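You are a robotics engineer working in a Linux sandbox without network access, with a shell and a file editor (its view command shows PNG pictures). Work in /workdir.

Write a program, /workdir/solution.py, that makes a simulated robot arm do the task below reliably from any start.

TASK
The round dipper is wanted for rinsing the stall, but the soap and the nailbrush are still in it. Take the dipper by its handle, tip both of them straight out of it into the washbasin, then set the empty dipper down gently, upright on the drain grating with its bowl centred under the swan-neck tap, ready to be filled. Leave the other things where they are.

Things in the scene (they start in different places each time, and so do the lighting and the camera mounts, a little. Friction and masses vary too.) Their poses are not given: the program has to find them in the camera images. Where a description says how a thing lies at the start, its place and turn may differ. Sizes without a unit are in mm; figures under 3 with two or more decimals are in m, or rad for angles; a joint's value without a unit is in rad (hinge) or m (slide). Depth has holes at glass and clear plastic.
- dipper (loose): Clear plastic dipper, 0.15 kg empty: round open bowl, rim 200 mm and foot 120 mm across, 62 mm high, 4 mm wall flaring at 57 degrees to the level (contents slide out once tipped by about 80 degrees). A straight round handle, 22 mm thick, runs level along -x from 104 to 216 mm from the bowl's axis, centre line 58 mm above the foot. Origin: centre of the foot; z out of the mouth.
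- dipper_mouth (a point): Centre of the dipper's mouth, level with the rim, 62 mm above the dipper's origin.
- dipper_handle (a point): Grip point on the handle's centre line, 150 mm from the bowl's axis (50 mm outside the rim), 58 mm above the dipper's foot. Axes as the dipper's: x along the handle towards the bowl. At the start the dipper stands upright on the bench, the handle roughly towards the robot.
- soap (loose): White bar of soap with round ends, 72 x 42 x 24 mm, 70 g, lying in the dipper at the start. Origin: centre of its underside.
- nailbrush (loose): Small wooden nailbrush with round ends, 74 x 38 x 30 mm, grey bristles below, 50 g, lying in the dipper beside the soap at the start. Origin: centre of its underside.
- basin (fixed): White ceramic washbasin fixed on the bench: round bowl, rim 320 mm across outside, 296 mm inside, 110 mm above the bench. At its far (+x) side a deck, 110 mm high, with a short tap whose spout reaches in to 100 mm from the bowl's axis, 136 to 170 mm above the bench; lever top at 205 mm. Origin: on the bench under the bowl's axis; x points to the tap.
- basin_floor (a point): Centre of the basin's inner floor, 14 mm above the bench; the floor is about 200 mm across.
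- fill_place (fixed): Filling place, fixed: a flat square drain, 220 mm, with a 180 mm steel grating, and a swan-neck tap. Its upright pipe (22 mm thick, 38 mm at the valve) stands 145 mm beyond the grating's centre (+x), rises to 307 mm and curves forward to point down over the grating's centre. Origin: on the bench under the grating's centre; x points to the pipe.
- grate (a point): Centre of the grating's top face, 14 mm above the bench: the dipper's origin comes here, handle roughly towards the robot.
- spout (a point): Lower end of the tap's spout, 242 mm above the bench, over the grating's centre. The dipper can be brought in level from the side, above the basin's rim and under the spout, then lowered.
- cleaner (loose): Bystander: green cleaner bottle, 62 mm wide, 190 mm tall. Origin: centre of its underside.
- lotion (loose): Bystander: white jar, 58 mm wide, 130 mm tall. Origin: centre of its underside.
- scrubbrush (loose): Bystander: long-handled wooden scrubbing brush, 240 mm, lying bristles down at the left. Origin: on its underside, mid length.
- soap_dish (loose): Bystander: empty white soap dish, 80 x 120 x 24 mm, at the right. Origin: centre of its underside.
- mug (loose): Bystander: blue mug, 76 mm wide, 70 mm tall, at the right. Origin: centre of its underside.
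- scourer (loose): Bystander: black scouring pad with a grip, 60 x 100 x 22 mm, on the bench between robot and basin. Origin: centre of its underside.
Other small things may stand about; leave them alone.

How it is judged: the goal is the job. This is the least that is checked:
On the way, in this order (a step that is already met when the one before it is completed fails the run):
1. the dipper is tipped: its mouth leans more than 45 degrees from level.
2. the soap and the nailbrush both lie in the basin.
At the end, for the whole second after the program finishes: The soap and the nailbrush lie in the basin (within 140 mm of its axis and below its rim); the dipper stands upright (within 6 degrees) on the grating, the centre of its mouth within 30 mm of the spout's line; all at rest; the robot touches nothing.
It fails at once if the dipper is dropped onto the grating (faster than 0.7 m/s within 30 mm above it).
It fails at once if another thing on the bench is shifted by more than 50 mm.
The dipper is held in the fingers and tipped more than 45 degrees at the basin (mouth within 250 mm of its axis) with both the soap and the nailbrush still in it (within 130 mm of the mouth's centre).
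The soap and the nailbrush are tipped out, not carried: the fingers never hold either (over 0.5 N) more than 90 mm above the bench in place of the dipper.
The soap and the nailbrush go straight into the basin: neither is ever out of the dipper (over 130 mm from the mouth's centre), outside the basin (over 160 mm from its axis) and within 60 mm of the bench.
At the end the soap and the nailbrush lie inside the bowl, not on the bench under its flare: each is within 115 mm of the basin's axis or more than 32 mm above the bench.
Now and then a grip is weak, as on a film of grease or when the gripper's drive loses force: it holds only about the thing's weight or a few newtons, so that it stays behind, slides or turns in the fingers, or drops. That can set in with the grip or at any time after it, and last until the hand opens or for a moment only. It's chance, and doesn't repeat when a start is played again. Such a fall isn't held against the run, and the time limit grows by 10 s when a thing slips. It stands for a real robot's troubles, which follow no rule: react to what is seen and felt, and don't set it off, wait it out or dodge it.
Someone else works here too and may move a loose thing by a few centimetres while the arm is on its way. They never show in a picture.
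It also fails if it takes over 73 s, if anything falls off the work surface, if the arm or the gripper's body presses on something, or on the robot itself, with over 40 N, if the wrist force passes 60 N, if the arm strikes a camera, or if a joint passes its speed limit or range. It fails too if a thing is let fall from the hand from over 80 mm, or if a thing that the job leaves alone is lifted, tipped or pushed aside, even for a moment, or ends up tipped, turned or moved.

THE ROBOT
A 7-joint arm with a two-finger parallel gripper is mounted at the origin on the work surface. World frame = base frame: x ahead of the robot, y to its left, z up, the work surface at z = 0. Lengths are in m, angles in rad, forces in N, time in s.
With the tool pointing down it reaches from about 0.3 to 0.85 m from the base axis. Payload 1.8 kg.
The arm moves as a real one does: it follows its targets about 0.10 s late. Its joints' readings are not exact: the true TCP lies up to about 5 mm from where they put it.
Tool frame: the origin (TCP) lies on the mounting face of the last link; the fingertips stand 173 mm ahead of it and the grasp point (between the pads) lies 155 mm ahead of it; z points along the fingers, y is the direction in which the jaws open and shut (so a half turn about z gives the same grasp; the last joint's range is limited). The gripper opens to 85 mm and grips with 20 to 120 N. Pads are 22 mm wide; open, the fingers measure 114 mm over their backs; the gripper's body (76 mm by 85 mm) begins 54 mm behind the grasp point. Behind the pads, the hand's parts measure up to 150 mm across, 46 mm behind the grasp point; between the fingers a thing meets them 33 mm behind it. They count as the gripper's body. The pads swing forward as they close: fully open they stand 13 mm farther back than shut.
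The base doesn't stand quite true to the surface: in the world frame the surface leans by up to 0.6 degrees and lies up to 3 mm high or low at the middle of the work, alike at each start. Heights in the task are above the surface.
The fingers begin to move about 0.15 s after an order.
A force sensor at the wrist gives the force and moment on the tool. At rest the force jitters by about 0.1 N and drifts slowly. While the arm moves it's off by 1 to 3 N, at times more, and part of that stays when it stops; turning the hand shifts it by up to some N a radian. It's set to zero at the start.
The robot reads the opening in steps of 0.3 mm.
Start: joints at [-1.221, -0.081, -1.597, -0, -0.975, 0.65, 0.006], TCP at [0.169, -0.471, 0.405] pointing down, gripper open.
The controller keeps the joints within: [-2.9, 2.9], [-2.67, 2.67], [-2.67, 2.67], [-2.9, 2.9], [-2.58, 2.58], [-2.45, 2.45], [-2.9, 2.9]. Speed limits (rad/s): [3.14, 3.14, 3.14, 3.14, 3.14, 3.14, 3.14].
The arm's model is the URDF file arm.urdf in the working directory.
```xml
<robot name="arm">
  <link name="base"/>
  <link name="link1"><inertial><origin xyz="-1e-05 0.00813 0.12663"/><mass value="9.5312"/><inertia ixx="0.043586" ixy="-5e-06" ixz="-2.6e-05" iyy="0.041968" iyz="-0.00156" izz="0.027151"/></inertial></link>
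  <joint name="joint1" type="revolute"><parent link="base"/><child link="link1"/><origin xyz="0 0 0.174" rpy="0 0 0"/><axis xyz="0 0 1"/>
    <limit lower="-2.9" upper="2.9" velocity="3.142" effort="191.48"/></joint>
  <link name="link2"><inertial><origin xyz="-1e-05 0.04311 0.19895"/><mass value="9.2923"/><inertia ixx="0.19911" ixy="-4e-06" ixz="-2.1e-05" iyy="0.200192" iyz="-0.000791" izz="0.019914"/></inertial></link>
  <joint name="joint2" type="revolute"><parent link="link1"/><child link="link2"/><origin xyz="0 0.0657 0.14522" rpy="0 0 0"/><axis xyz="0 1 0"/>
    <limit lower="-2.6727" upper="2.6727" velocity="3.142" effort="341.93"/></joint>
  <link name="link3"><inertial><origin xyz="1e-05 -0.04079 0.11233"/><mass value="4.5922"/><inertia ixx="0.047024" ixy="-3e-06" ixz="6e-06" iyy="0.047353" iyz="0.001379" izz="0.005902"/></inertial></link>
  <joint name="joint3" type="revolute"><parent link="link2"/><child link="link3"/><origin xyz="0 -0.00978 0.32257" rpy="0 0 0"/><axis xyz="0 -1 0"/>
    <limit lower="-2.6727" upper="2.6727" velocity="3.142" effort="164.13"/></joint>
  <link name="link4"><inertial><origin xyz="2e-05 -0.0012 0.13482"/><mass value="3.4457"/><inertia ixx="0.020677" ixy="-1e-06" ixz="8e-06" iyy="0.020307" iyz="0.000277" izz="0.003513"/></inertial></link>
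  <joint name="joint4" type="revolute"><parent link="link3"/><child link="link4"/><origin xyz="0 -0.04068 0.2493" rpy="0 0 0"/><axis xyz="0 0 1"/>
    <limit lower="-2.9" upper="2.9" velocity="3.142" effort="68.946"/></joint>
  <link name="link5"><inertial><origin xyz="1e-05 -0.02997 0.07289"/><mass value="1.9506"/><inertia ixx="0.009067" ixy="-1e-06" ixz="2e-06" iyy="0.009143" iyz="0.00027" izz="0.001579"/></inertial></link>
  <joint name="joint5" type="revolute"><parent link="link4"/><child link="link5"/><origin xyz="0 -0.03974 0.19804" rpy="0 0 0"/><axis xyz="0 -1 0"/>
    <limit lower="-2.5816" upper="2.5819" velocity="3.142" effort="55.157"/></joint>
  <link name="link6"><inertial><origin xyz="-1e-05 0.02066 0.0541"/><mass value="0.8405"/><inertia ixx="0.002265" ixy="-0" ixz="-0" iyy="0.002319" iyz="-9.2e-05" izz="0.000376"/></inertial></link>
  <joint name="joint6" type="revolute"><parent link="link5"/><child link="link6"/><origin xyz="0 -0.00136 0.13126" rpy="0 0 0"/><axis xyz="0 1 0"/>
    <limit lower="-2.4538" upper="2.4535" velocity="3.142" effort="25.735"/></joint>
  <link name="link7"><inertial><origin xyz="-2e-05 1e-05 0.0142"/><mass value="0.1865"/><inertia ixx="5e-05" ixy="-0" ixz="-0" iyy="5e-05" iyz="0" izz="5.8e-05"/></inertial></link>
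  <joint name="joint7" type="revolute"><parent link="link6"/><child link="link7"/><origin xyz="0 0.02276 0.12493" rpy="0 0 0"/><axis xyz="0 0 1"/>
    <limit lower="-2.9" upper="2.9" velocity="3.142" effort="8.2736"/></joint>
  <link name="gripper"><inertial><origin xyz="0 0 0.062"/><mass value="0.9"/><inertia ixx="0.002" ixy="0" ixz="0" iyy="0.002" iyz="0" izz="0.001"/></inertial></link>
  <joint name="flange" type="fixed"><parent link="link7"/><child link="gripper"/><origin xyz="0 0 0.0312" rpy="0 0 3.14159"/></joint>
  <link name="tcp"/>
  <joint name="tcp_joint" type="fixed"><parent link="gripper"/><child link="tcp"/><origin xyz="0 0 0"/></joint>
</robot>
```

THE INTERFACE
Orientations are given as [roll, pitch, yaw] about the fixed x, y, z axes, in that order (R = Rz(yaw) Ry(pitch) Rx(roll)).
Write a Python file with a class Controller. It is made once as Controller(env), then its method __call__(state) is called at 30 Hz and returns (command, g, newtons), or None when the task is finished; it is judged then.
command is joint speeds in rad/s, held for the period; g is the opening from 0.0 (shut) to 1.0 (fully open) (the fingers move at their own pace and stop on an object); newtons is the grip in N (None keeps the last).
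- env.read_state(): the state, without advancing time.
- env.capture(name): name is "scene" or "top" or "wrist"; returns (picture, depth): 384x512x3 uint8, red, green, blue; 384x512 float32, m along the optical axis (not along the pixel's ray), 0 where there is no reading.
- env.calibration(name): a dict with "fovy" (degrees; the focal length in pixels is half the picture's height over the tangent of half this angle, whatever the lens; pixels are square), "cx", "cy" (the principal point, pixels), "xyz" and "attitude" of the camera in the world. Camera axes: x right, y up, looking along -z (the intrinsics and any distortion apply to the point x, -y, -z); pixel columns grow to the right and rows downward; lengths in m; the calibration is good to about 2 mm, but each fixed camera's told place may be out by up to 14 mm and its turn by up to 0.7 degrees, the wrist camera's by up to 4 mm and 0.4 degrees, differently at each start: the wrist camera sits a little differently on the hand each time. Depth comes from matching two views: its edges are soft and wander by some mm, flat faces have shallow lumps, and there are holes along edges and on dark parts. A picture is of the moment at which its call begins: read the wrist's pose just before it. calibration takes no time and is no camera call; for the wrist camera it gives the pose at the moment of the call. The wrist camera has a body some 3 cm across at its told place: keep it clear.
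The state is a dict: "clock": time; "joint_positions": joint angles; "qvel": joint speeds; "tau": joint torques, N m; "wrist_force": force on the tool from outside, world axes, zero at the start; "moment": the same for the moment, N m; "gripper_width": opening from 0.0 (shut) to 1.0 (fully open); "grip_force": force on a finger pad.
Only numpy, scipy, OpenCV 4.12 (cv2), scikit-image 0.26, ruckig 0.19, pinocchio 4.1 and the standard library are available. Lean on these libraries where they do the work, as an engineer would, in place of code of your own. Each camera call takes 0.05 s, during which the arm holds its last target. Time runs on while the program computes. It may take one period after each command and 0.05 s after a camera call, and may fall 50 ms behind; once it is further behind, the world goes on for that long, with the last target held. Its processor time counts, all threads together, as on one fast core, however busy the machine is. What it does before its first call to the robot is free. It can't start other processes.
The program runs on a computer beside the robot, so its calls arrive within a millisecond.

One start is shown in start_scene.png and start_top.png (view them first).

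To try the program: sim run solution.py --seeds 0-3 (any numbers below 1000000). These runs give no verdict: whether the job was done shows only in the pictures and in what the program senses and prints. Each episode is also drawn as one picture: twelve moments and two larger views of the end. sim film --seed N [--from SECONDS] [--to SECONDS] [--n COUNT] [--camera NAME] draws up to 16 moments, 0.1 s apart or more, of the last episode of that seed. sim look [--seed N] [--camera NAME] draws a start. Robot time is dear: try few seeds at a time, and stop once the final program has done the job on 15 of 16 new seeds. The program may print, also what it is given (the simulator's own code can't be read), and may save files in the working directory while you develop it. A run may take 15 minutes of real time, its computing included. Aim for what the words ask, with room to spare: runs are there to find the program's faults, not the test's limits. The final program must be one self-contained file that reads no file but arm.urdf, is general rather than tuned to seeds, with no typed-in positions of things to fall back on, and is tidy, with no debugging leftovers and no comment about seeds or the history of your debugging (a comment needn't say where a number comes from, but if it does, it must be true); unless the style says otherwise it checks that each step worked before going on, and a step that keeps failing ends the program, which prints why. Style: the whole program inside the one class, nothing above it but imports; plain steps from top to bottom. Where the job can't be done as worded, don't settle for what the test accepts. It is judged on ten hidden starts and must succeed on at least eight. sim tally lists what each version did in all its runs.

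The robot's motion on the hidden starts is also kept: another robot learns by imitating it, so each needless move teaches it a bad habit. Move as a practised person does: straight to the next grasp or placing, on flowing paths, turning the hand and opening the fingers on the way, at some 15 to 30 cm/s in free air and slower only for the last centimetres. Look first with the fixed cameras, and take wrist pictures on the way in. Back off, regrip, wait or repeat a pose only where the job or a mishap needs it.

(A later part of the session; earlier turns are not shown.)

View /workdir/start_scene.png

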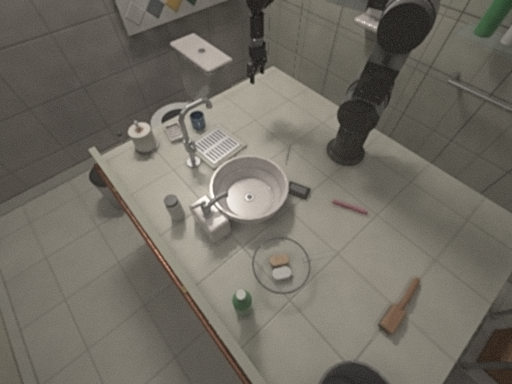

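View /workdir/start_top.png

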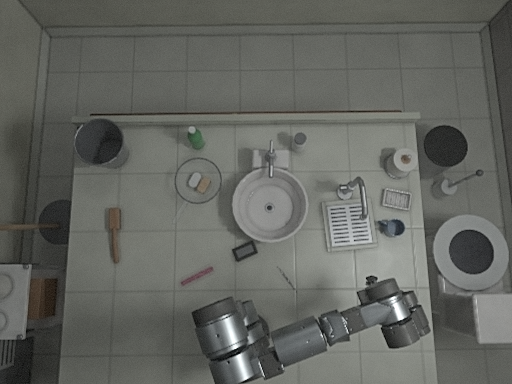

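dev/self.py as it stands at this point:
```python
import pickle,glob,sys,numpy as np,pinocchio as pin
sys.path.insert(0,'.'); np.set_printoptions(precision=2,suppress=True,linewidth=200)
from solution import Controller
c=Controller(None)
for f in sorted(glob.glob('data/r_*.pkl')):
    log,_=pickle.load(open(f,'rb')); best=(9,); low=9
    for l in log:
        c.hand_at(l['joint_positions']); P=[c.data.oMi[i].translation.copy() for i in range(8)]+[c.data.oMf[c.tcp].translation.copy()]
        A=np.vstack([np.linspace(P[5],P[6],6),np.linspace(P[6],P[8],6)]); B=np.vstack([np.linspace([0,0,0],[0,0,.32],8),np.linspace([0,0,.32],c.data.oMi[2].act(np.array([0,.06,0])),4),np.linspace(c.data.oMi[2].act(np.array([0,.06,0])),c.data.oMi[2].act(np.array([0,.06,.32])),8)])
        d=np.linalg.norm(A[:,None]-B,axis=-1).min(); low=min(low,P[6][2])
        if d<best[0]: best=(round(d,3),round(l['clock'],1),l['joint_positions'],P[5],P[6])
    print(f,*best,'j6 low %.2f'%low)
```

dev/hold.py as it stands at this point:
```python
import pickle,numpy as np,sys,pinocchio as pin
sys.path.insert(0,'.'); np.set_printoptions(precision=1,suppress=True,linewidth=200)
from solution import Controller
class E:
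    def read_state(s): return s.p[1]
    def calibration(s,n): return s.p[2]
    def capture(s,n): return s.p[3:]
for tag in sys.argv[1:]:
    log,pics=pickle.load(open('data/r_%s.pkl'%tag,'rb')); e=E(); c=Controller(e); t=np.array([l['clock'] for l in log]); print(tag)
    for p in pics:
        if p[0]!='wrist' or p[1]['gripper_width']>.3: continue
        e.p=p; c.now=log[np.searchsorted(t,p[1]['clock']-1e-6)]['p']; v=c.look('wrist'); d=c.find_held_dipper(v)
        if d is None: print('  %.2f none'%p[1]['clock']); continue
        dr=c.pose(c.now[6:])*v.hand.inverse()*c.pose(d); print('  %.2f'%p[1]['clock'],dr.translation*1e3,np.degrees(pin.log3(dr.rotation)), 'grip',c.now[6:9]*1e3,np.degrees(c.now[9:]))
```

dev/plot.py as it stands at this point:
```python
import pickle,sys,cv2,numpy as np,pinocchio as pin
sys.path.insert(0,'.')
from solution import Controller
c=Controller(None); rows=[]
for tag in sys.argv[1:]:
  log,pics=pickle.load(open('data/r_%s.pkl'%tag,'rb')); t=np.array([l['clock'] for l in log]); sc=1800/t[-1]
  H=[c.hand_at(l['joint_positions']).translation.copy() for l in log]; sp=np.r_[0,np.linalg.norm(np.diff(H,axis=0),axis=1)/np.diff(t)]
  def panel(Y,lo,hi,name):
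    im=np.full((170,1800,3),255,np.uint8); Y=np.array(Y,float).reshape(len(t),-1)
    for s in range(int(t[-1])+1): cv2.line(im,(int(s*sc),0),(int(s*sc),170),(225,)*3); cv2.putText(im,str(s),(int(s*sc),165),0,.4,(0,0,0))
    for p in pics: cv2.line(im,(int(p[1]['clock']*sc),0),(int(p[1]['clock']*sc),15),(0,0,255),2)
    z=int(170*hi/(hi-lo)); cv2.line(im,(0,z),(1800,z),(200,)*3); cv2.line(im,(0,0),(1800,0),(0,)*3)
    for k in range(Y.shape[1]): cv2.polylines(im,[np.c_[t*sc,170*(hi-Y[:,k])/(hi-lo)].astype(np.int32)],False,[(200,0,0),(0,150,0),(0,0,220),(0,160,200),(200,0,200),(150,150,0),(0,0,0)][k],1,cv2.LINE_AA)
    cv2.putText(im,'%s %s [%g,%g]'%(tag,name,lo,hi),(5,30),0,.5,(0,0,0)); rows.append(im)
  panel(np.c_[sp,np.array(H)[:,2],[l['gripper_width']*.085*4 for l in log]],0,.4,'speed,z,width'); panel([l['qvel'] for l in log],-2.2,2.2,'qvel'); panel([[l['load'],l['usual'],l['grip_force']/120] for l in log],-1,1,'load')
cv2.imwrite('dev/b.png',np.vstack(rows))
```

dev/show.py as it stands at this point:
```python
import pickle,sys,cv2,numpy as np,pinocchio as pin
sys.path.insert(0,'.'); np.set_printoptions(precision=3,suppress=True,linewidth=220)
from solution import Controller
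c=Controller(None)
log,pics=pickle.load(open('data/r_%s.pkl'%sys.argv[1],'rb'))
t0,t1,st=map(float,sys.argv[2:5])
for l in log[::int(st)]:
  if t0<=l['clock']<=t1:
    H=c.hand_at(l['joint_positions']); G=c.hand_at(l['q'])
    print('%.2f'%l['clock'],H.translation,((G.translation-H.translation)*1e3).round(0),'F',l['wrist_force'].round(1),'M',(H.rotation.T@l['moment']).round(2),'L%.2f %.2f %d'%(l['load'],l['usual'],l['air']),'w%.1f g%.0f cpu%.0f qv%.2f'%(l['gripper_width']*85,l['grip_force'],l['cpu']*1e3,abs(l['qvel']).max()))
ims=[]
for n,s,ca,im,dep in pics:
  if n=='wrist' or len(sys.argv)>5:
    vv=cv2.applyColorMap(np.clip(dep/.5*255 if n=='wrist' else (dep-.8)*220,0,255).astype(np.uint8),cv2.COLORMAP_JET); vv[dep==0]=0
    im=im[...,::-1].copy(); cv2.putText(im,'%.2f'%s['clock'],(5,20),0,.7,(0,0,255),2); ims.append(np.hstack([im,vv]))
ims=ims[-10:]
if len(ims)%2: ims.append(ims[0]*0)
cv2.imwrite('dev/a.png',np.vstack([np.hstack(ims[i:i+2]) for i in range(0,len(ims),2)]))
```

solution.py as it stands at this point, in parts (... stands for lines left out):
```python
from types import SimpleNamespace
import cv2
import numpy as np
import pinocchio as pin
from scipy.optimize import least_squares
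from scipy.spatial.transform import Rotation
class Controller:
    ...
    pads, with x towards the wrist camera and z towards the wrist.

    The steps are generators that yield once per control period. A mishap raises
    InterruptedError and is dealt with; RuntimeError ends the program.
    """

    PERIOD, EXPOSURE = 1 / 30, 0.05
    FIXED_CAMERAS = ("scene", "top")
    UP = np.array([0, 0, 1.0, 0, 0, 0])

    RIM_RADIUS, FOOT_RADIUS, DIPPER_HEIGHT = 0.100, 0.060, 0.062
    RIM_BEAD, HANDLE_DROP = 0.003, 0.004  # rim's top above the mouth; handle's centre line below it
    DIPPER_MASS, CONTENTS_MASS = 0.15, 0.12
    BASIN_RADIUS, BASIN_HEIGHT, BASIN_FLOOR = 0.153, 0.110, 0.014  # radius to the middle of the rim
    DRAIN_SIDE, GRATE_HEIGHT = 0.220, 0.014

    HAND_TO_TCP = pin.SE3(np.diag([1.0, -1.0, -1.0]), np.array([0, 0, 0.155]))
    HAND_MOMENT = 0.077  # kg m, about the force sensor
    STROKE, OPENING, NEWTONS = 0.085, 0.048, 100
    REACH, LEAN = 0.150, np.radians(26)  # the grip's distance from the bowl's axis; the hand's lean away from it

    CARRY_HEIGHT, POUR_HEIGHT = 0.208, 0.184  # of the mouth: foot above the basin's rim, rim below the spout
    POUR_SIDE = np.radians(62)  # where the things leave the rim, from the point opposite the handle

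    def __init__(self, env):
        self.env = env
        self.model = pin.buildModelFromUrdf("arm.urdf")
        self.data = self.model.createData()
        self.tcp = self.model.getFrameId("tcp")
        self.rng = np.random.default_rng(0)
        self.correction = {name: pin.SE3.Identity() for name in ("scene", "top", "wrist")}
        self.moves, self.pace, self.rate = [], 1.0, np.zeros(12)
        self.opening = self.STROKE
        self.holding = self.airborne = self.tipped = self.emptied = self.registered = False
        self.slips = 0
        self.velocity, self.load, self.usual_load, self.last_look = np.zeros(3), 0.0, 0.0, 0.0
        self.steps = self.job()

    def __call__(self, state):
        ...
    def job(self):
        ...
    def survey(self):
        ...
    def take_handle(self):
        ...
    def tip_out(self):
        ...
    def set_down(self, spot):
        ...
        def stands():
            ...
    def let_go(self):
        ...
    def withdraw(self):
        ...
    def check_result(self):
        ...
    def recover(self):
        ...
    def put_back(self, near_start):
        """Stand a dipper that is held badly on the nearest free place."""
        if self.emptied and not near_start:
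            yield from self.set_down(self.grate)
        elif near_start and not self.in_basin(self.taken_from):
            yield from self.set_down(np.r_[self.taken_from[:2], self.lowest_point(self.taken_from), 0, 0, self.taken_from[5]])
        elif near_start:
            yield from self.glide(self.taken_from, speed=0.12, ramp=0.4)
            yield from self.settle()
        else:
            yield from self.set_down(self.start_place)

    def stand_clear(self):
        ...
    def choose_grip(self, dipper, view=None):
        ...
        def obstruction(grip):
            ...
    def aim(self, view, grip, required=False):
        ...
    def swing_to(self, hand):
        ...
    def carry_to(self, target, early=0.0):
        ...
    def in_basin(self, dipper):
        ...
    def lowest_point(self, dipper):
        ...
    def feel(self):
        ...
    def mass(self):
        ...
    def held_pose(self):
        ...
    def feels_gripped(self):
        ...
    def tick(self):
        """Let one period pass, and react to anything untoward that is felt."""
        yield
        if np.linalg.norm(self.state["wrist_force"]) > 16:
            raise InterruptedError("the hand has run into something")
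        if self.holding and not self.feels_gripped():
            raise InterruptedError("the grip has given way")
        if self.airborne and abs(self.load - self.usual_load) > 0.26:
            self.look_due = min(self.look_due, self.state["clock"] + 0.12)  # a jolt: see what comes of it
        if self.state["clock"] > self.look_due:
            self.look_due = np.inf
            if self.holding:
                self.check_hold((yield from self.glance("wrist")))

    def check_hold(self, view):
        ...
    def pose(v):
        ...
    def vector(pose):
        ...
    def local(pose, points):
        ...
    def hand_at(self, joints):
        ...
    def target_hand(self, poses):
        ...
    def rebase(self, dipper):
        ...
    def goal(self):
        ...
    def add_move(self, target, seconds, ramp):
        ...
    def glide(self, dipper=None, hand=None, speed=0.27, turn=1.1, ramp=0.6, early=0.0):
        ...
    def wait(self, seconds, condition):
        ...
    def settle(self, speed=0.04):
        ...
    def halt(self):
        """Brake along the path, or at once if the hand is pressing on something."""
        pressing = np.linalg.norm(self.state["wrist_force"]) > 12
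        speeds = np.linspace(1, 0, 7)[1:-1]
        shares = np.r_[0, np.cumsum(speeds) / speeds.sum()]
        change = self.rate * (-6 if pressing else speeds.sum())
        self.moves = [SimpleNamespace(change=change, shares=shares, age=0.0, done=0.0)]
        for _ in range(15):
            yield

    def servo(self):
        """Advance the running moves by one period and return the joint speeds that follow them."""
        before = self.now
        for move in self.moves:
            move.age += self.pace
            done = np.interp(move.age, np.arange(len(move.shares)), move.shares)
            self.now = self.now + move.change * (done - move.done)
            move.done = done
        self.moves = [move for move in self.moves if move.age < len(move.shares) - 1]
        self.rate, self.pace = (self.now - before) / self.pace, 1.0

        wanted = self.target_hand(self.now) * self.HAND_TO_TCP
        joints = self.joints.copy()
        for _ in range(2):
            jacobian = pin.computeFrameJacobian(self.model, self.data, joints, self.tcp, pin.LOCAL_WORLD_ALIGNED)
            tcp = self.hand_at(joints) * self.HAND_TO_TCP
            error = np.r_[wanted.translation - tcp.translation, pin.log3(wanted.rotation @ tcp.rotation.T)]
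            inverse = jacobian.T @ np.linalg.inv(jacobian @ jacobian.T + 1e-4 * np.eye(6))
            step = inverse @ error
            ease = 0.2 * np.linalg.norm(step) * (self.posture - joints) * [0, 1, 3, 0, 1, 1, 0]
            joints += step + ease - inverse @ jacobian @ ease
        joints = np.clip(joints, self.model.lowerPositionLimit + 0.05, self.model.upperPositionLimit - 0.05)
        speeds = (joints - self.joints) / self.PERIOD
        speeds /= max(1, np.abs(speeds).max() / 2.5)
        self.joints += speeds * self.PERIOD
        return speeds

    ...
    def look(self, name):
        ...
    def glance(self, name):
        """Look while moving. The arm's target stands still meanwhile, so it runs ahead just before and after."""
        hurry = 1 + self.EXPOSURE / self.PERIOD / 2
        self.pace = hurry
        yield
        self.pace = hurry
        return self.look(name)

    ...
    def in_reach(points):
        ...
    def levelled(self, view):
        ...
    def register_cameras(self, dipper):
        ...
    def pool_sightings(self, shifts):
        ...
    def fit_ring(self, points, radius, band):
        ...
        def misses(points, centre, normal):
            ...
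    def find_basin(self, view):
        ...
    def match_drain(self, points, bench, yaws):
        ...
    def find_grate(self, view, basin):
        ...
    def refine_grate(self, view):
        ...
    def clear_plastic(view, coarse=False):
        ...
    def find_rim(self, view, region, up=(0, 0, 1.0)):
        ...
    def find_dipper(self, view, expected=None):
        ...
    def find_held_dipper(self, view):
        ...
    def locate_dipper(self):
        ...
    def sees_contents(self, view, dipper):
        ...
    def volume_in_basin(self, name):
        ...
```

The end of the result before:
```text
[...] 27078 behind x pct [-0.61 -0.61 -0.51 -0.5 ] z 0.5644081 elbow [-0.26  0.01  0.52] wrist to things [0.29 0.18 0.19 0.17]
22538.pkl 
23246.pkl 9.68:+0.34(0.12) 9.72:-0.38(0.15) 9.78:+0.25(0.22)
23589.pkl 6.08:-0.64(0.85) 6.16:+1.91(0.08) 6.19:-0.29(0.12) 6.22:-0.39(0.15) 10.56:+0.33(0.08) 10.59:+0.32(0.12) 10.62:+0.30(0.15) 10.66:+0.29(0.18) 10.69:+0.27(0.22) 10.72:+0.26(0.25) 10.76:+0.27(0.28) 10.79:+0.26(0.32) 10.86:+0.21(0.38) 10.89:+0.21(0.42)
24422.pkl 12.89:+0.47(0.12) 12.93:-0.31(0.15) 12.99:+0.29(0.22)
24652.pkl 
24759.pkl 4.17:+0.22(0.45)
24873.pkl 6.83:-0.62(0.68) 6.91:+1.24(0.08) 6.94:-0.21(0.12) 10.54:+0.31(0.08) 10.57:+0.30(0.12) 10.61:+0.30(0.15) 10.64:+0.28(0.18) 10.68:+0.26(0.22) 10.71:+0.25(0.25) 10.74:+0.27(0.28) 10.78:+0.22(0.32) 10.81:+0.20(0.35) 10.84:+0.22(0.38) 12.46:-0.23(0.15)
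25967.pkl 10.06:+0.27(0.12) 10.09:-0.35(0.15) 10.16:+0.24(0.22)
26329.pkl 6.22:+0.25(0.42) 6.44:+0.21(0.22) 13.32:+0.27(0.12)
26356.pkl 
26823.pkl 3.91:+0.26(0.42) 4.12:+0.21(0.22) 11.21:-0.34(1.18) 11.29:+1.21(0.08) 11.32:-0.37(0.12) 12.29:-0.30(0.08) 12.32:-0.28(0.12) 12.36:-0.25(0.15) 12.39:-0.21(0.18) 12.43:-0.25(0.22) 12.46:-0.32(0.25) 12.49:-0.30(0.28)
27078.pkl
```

```bash
cd /workdir; python3 - <<'E'
s=open('solution.py').read()
def rep(a,b):
    global s
    assert s.count(a)==1,a
    s=s.replace(a,b)
rep('''        if self.airborne and abs(self.load - self.usual_load) > 0.26:
            self.look_due = min(self.look_due, self.state["clock"] + 0.12)  # a jolt: see what comes of it
''','''        jolt = self.load - self.usual_load
        calm = self.state["clock"] > self.last_look + 0.25
        if self.airborne and (abs(jolt) > 0.55 or calm and jolt < -0.25):
            self.look_due = min(self.look_due, self.state["clock"] + 0.08)  # a slip needs a moment to show
''')
rep("self.moves, self.pace, self.rate = [], 1.0, np.zeros(12)","self.moves, self.rate = [], np.zeros(12)\n        self.hurry = self.throttle = 1.0")
rep("self.velocity, self.load, self.usual_load, self.last_look = np.zeros(3), 0.0, 0.0, 0.0","self.velocity, self.load, self.usual_load = np.zeros(3), 0.0, 0.0\n        self.last_look, self.look_due = 0.0, np.inf")
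rep("move.age += self.pace","move.age += self.hurry * self.throttle")
rep("        self.rate, self.pace = (self.now - before) / self.pace, 1.0\n","        self.rate = (self.now - before) / (self.hurry * self.throttle)\n")
rep("""        speeds /= max(1, np.abs(speeds).max() / 2.5)
""","""        fastest = np.abs(speeds).max() + 1e-9
        self.throttle = np.clip(self.throttle * np.sqrt(self.JOINT_SPEED * self.hurry / fastest), 0.3, 1)
        self.hurry = 1.0
        speeds /= max(1, fastest / 2.6)
""")
rep("""        self.pace = hurry
        yield
        self.pace = hurry
""","""        self.hurry = hurry
        yield
        self.hurry = hurry
""")
rep("    FIXED_CAMERAS =","    JOINT_SPEED = 1.4  # a path is slowed where it would ask more of a joint\n    FIXED_CAMERAS =")
rep("= 0.208, 0.184","= 0.214, 0.184")
rep("""        elif near_start and not self.in_basin(self.taken_from):
            yield from self.set_down(np.r_[self.taken_from[:2], self.lowest_point(self.taken_from), 0, 0, self.taken_from[5]])
        elif near_start:
            yield from self.glide(self.taken_from, speed=0.12, ramp=0.4)
            yield from self.settle()
        else:
            yield from self.set_down(self.start_place)
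""","""        elif not near_start:
            yield from self.set_down(self.start_place)
        else:
            self.airborne, self.taken_height = False, np.inf
            yield from self.glide(self.taken_from, speed=0.1, turn=0.4, ramp=0.5)
            yield from self.settle()
""")
rep("""        if self.emptied and not near_start:
""","""        if self.emptied and not near_start:
""")
rep('''        """Brake along the path, or at once if the hand is pressing on something."""
''','''        """Brake along the path, or back off a little if the hand is pressing on something."""
        self.look_due = np.inf
''')
open('solution.py','w').write(s)
E
cat > dev/mk_fault.py <<'E'
import sys
name,cond=sys.argv[1],sys.argv[2]
open('dev/f_%s.py'%name,'w').write('''
_n={}
exec(open('/workdir/dev/log.py').read(),_n)
import numpy as np
class Controller(_n['Controller']):
    t0=None
    def __call__(s,st):
        r=super().__call__(st)
        if r is None: return r
        if s.t0 is None and s.holding:
            p=s.held_pose().translation; tilt=np.degrees(np.hypot(*s.now[3:5])); d=np.linalg.norm(p[:2]-s.basin[:2])
            if %s: s.t0=st['clock']; print('TEST: fingers loosened at %%.1f'%%s.t0)
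        if s.t0 is not None and st['clock']<s.t0+0.45: return r[0],max(r[1],0.30),r[2]
        return r
'''%cond)
E
python3 dev/mk_fault.py lift "True"
python3 dev/mk_fault.py carry "p[2]>.17"
python3 dev/mk_fault.py basin "d<.09"
python3 dev/mk_fault.py tilt "tilt>80"
python3 dev/mk_fault.py out "s.emptied and d>.2"
i=20; for n in lift carry basin tilt out; do sim run dev/f_$n.py --seeds $i-$i | grep -v "printed"; i=$((i+1)); done
```

```text
seed 20: ran (20.92 s, 0.34 s of it while the program computed)
  peaks (forces smoothed over 0.04 s; joint_speed as a share of its limit): {'wrist_N': 6.11, 'joint_speed': 0.5}
    TEST: fingers loosened at 5.6
    5.8 s: the grip has given way
    Done after 19.4 s.
    aim [-0.     0.013  0.007 -0.021] s=-0.150; aim [ 0.001  0.    -0.001  0.019] s=-0.150; hold@9.0; hold@13.3; hold@16.9; vol scene 153; vol top 138
    scene off-centre [ 0.007 -0.   ] top off-centre [ 0.007 -0.003] 
    tag 26587 basin [ 0.523 -0.113  0.006] grate [ 0.483 -0.483  0.019] q3min -2.29
seed 20 drawn, picture: /workdir/pics/film_23_20.png
1 run
seed 21: ran (23.23 s, 0.32 s of it while the program computed)
  peaks (forces smoothed over 0.04 s; joint_speed as a share of its limit): {'wrist_N': 6.06, 'joint_speed': 0.53}
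    TEST: fingers loosened at 6.2
    6.3 s: the grip has given way
    Done after 21.7 s.
    aim [-0.007 -0.007  0.007  0.015] s=-0.150; aim [-0.     0.002  0.     0.001] s=-0.150; hold@6.1; aim [ 0.001 -0.001  0.     0.021] s=-0.150; aim [ 0.001  0.001 -0.     0.002] s=-0.150; hold@11.7; hold@15.6; hold@19.1; vol scene 154; vol top 137
    scene off-centre [ 0.008 -0.008] top off-centre [ 0.009 -0.01 ] 
    tag 26491 basin [ 0.577 -0.017  0.007] grate [ 0.526 -0.358  0.02 ] q3min -2.28
seed 21 drawn, picture: /workdir/pics/film_24_21.png
1 run
seed 22: ran (22.5 s, 0.33 s of it while the program computed)
  peaks (forces smoothed over 0.04 s; joint_speed as a share of its limit): {'wrist_N': 5.15, 'joint_speed': 0.42}
    TEST: fingers loosened at 8.2
    8.4 s: the grip has given way
    Done after 20.9 s.
    aim [ 0.005  0.001  0.003 -0.024] s=-0.150; aim [ 0.001 -0.    -0.     0.017] s=-0.150; hold@6.5; aim [ 0.001 -0.    -0.    -0.007] s=-0.180; aim [ 0.    -0.001  0.    -0.008] s=-0.180; hold@12.3; hold@15.0; hold@18.5; vol scene 141; vol top 126
    scene off-centre [0.005 0.002] top off-centre [0.003 0.004] 
    tag 23250 basin [ 0.565 -0.084  0.003] grate [ 0.521 -0.4    0.017] q3min -2.28
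seed 22 drawn, picture: /workdir/pics/film_25_22.png
1 run
seed 23: ran (29.66 s, 0.33 s of it while the program computed)
  peaks (forces smoothed over 0.04 s; joint_speed as a share of its limit): {'wrist_N': 6.25, 'joint_speed': 0.4}
    TEST: fingers loosened at 7.2
    7.4 s: the grip has given way
    8.1 s: the dipper has slipped in the fingers
    15.3 s: the grip has given way
    Done after 28.1 s.
    aim [0. 0. 0. 0.] s=-0.150; aim [0.006 0.001 0.005 0.008] s=-0.150; hold@4.4; hold@8.1; hold@10.1; hold@11.6; aim [-0.001  0.003  0.     0.006] s=-0.150; hold@18.3; hold@18.6; hold@22.1; hold@25.7; vol scene 130; vol top 128
    scene off-centre [0.01  0.007] top off-centre [ 0.004 -0.001] 
    tag 25445 basin [0.599 0.072 0.004] grate [0.57  0.417 0.023] q3min -2.26
seed 23 drawn, picture: /workdir/pics/film_26_23.png
1 run
seed 24: ran (21.06 s, 0.33 s of it while the program computed)
  peaks (forces smoothed over 0.04 s; joint_speed as a share of its limit): {'wrist_N': 11.4, 'joint_speed': 0.54}
    TEST: fingers loosened at 11.2
    11.4 s: the grip has given way
    Done after 19.5 s.
    aim [ 0.011 -0.009  0.003 -0.004] s=-0.150; aim [-0.001  0.001 -0.     0.006] s=-0.150; hold@4.6; hold@8.1; aim [0. 0. 0. 0.] s=-0.150; aim [ 0.    -0.     0.001 -0.004] s=-0.150; hold@16.3; hold@16.4; hold@17.1; vol scene 148; vol top 143
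    scene off-centre [0.006 0.002] top off-centre [-0.001  0.001] 
    tag 25158 basin [0.547 0.053 0.002] grate [0.542 0.422 0.022] q3min -2.45
seed 24 drawn, picture: /workdir/pics/film_27_24.png
1 run
```

View /workdir/pics/film_25_22.png

View /workdir/pics/film_26_23.png

View /workdir/pics/film_27_24.png

```bash
cd /workdir; python3 dev/hold.py 25445 25158; python3 dev/plot.py 25445 25158 26491; python3 dev/show.py 25445 14 16 2
```

View /workdir/dev/b.png

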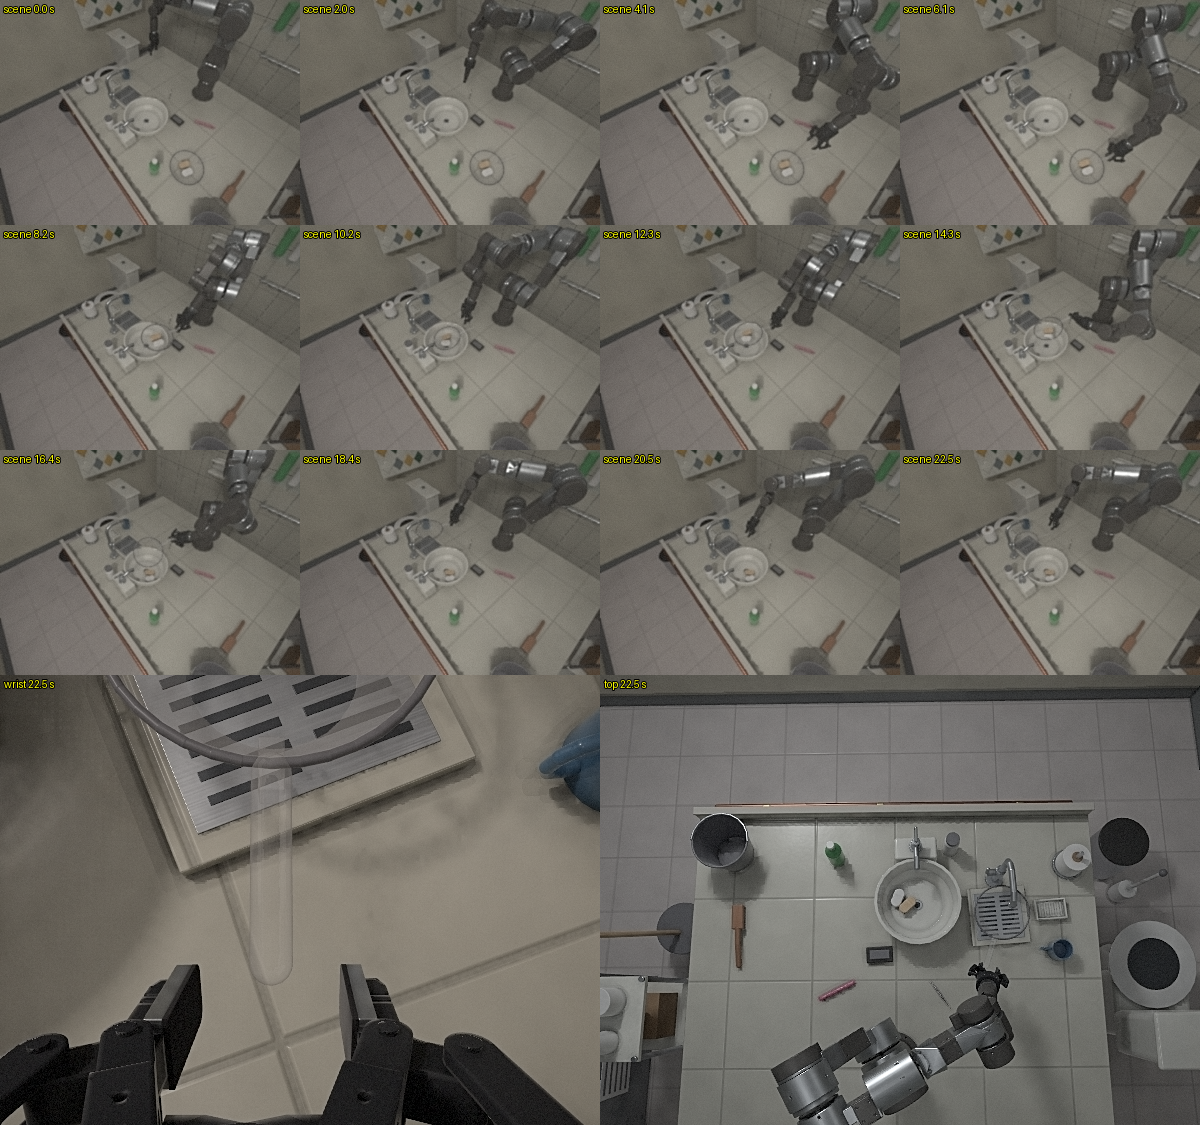

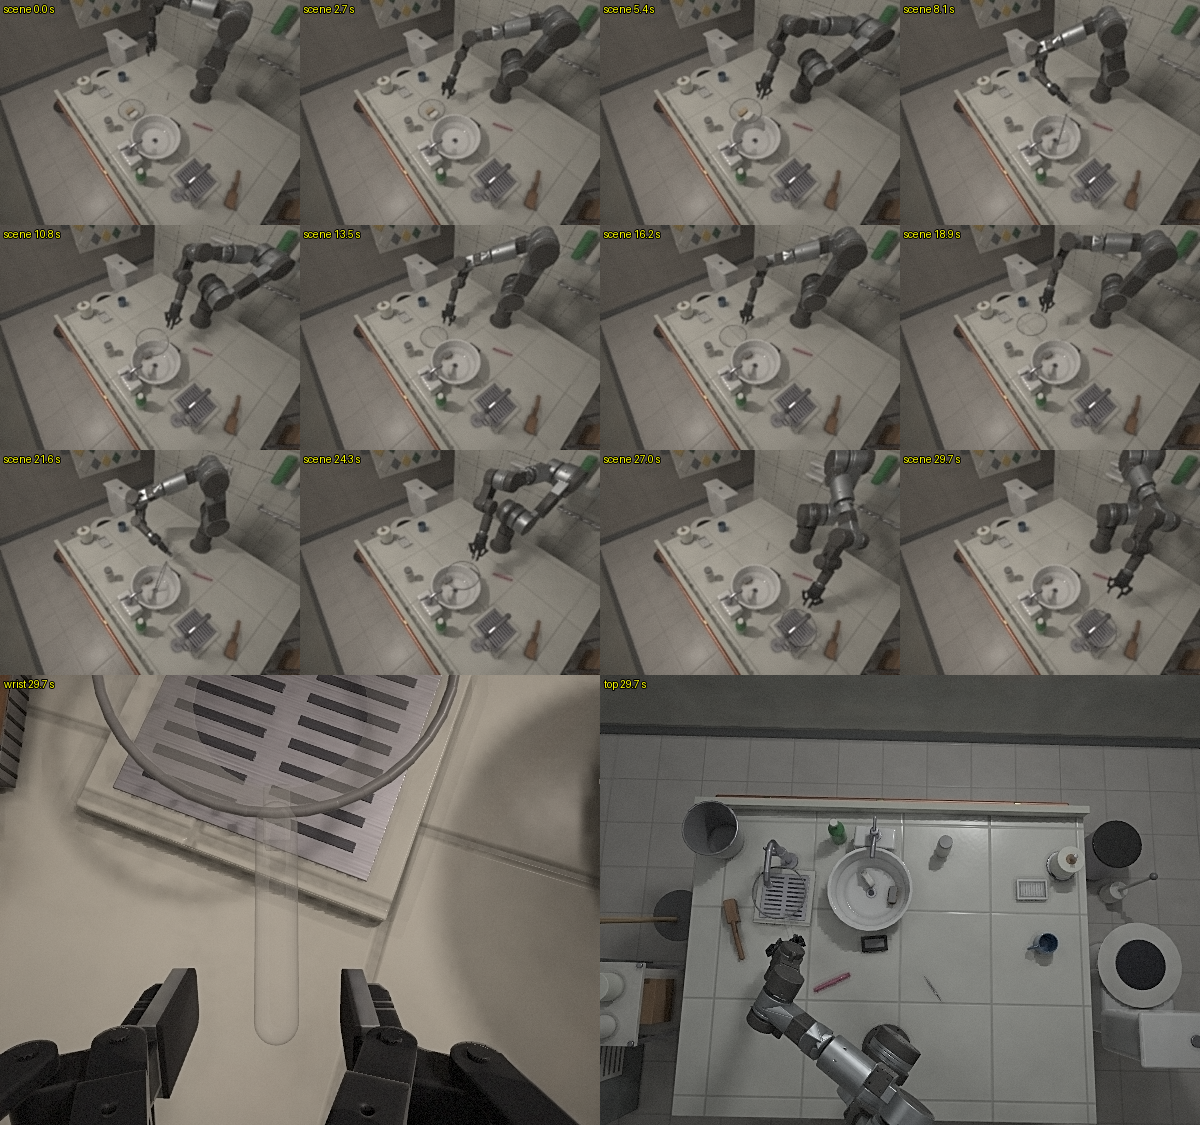

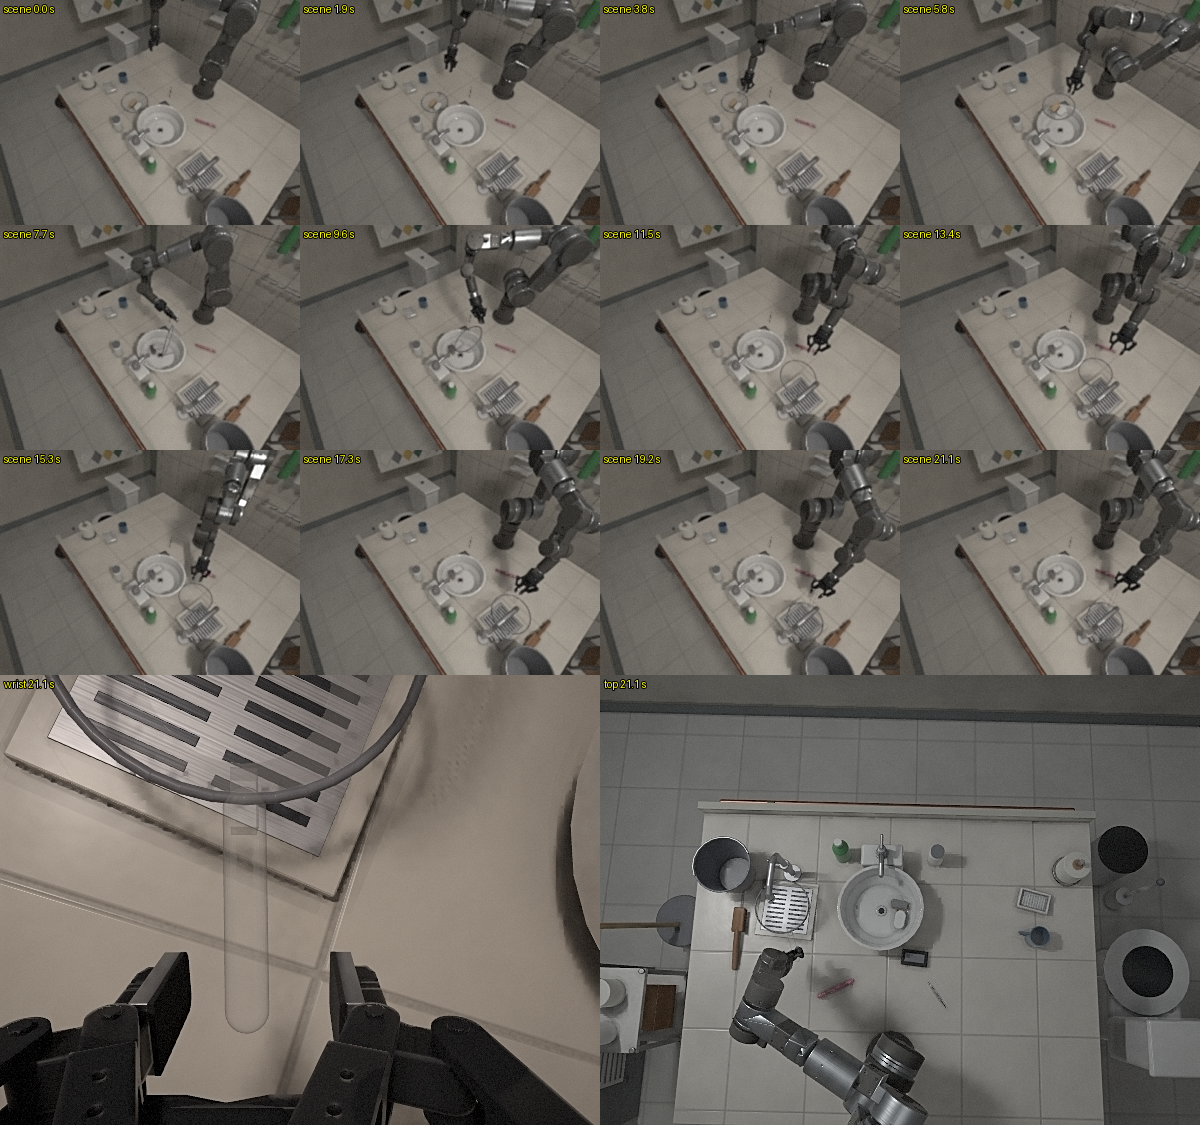

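```text
25445
  3.51 [0.1 0.1 0.2] [-0.  -0.1  0. ] grip [-150.2    0.    -1.3] [ -0.1 -26.2   0.1]
  4.39 [ 0.2  0.1 -3.6] [1.5 1.3 0. ] grip [-150.2    0.    -1.3] [ -0.1 -26.2   0.1]
  7.88 [-0.   0.1  0.4] [ 0.  -0.3  0. ] grip [-162.8    0.     0.3] [ 16.1 -34.    2.2]
  8.09 [-0.4 -3.  12.6] [ 6.3 -4.7 -0.8] grip [-162.8    0.     0.3] [ 16.1 -34.    2.2]
  8.64 [ 0.1  0.2 -0.8] [0.  0.5 0.1] grip [-162.7   -0.     1.6] [ 10.6 -28.4   4.3]
  10.12 [-0.2  1.6 -4.5] [-2.2  1.6  0.6] grip [-162.7   -0.     1.6] [ 10.6 -28.4   4.3]
  11.64 [-0.2  1.9 -5.8] [-2.7  2.2  0.7] grip [-162.7   -0.     1.6] [ 10.6 -28.4   4.3]
  15.07 [0.  0.  0.1] [-0. -0.  0.] grip [-151.3   -0.    -1.8] [ -0.1 -26.1  -0.1]
  15.82 [-0.1 -0.2 -0.2] [-0.   0.1 -0.1] grip [-151.5    0.     0.5] [  0.5 -28.    0.6]
  17.74 [ 0.  -0.2 -0.1] [ 0.1  0.1 -0.1] grip [-150.5    0.    -1.6] [  0.  -25.9  -0. ]
  18.26 [ 0.   0.1 -2. ] [0.6 0.8 0.1] grip [-150.5    0.    -1.6] [  0.  -25.9  -0. ]
  18.61 [ 0.   0.3 -2.1] [0.7 0.8 0.1] grip [-150.5    0.    -1.6] [  0.  -25.9  -0. ]
  22.12 [ 0.1 -0.1  0.2] [ 0. -0. -0.] grip [-150.5    0.    -1.6] [  0.  -25.9  -0. ]
  25.66 [ 0.1  0.3 -2. ] [0.6 0.8 0.1] grip [-150.5    0.    -1.6] [  0.  -25.9  -0. ]
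25158
  3.67 [ 0.1 -0.  -0.2] [ 0.   0.1 -0. ] grip [-150.4   -0.    -1. ] [ -0.8 -26.   -0.9]
  4.56 [-0.  -0.1 -3.3] [-0.2  1.4 -0. ] grip [-150.4   -0.    -1. ] [ -0.8 -26.   -0.9]
  8.14 [ 0.  -0.8  0.3] [-0.4  0.  -0.3] grip [-150.4   -0.    -1. ] [ -0.8 -26.   -0.9]
  11.88 none
  15.44 [0.  0.1 0.1] [ 0.1 -0.1  0. ] grip [-148.3    0.    -1. ] [ -8.3 -19.7   0.7]
  16.26 [ 0.4  3.3 -2.9] [-0.9  0.9  1.3] grip [-148.3    0.    -1. ] [ -8.3 -19.7   0.7]
  16.38 [ 0.4  3.3 -3.2] [-1.   1.2  1.3] grip [-148.3    0.    -1. ] [ -8.3 -19.7   0.7]
  17.09 [ 0.4  3.2 -3.1] [-0.9  1.1  1.2] grip [-148.3    0.    -1. ] [ -8.3 -19.7   0.7]
14.06 [ 0.42  -0.234  0.129] [  7.  -2. -17.] F [-2.2  0.7 -0.7] M [-0.13  0.46  0.04] L0.05 -0.27 0 w47.9 g0 cpu1 qv0.44
14.12 [ 0.426 -0.235  0.125] [  3.  -1. -21.] F [-2.   2.8  0.9] M [0.11 0.29 0.05] L-0.07 -0.27 0 w47.9 g0 cpu0 qv0.40
14.19 [ 0.431 -0.239  0.121] [ -2.   3. -26.] F [-0.9  0.6  3.1] M [-0.07  0.23  0.04] L-0.01 -0.27 0 w47.9 g0 cpu0 qv0.26
14.26 [ 0.432 -0.239  0.111] [ -4.   3. -25.] F [-1.   0.6  0.5] M [0.01 0.26 0.04] L0.01 -0.27 0 w47.9 g0 cpu0 qv0.22
14.32 [ 0.43  -0.238  0.099] [ -1.   2. -21.] F [-1.   1.9 -1.6] M [0.06 0.31 0.04] L0.01 -0.27 0 w47.9 g0 cpu0 qv0.22
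14.39 [ 0.428 -0.237  0.088] [  0.   1. -17.] F [-2.   0.2 -1.6] M [0.02 0.38 0.03] L-0.03 -0.27 0 w47.9 g0 cpu0 qv0.23
14.46 [ 0.429 -0.236  0.079] [ -1.  -0. -13.] F [-0.6  1.4 -0.8] M [0.06 0.31 0.03] L-0.01 -0.27 0 w47.9 g0 cpu0 qv0.21
14.53 [ 0.429 -0.236  0.072] [-1.  0. -9.] F [-1.6  0.1 -0.8] M [0.02 0.34 0.03] L-0.00 -0.27 0 w47.9 g0 cpu0 qv0.16
14.59 [ 0.429 -0.236  0.067] [-0.  0. -5.] F [-1.7  1.4 -0.3] M [0.03 0.34 0.04] L-0.00 -0.27 0 w47.9 g0 cpu0 qv0.10
14.66 [ 0.429 -0.237  0.065] [-1.  1. -3.] F [-1.8  0.8 -0.1] M [0.03 0.35 0.04] L-0.00 -0.00 0 w47.9 g0 cpu25 qv0.03
14.78 [ 0.43  -0.238  0.065] [-1.  2. -3.] F [-1.4  1.   0.2] M [0.01 0.31 0.04] L-0.01 -0.00 0 w47.9 g0 cpu0 qv0.01
14.84 [ 0.429 -0.238  0.065] [-1.  2. -3.] F [-1.1  0.8 -0.1] M [0.02 0.33 0.04] L0.01 -0.00 0 w47.9 g0 cpu1 qv0.01
14.91 [ 0.429 -0.238  0.065] [-1.  2. -3.] F [-1.4  1.4 -0.1] M [0.03 0.33 0.03] L-0.00 -0.00 0 w42.0 g0 cpu0 qv0.01
14.97 [ 0.43  -0.239  0.065] [-1.  2. -3.] F [-1.2  0.6 -0. ] M [0.01 0.32 0.03] L-0.00 -0.00 0 w32.2 g0 cpu0 qv0.00
15.04 [ 0.429 -0.238  0.065] [-1.  2. -3.] F [-1.7  1.1 -0. ] M [0.06 0.32 0.04] L-0.01 -0.00 0 w22.4 g0 cpu0 qv0.02
15.16 [ 0.43  -0.238  0.065] [-1.  2. -2.] F [-1.7  1.1  0.9] M [0.11 0.26 0.03] L-0.60 -0.00 0 w19.1 g98 cpu0 qv0.01
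15.22 [ 0.43  -0.238  0.065] [-1.  2. -0.] F [-1.5  1.2  0.8] M [0.08 0.23 0.02] L-0.70 -0.00 0 w19.1 g98 cpu1 qv0.00
15.29 [ 0.43  -0.238  0.065] [-1.  2.  4.] F [-1.2  1.7  0.3] M [0.03 0.22 0.07] L-0.68 -0.00 0 w19.1 g97 cpu0 qv0.02
15.36 [ 0.429 -0.238  0.066] [-1.  2.  7.] F [-1.6  1.1 -1.3] M [0.05 0.4  0.05] L-0.56 -0.00 0 w21.4 g11 cpu0 qv0.07
15.43 [ 0.429 -0.237  0.069] [-1.  1.  6.] F [-2.1  1.5  0.4] M [0.01 0.33 0.03] L-0.59 -0.00 0 w21.7 g7 cpu0 qv0.13
15.49 [ 0.429 -0.236  0.072] [-0.  0.  3.] F [-2.   1.2 -0.3] M [0.02 0.43 0.03] L-0.44 -0.00 0 w18.8 g100 cpu0 qv0.08
15.56 [ 0.428 -0.236  0.074] [-0.  0.  1.] F [-1.6  1.9 -0.9] M [0.05 0.68 0.05] L-0.24 -0.03 1 w18.8 g98 cpu0 qv0.04
15.62 [ 0.429 -0.237  0.076] [-0.  1. -1.] F [-1.8  1.1 -1.3] M [0.01 0.61 0.04] L-0.27 -0.05 1 w18.8 g98 cpu0 qv0.02
15.69 [ 0.429 -0.237  0.076] [-0.  1. -1.] F [-1.5  1.  -1.7] M [0.01 0.64 0.05] L-0.26 -0.07 1 w18.8 g98 cpu0 qv0.01
15.76 [ 0.429 -0.237  0.076] [-0.  1. -1.] F [-1.7  1.1 -1.5] M [0.04 0.64 0.05] L-0.27 -0.09 1 w18.8 g98 cpu0 qv0.01
15.82 [ 0.429 -0.238  0.077] [-1.  1. -2.] F [-1.7  1.3 -1.5] M [0.03 0.64 0.05] L-0.27 -0.27 0 w18.8 g98 cpu22 qv0.01
15.94 [ 0.429 -0.238  0.077] [-1.  2. -3.] F [-1.5  1.  -1.4] M [0.03 0.63 0.05] L-0.28 -0.27 0 w18.8 g98 cpu0 qv0.00
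```

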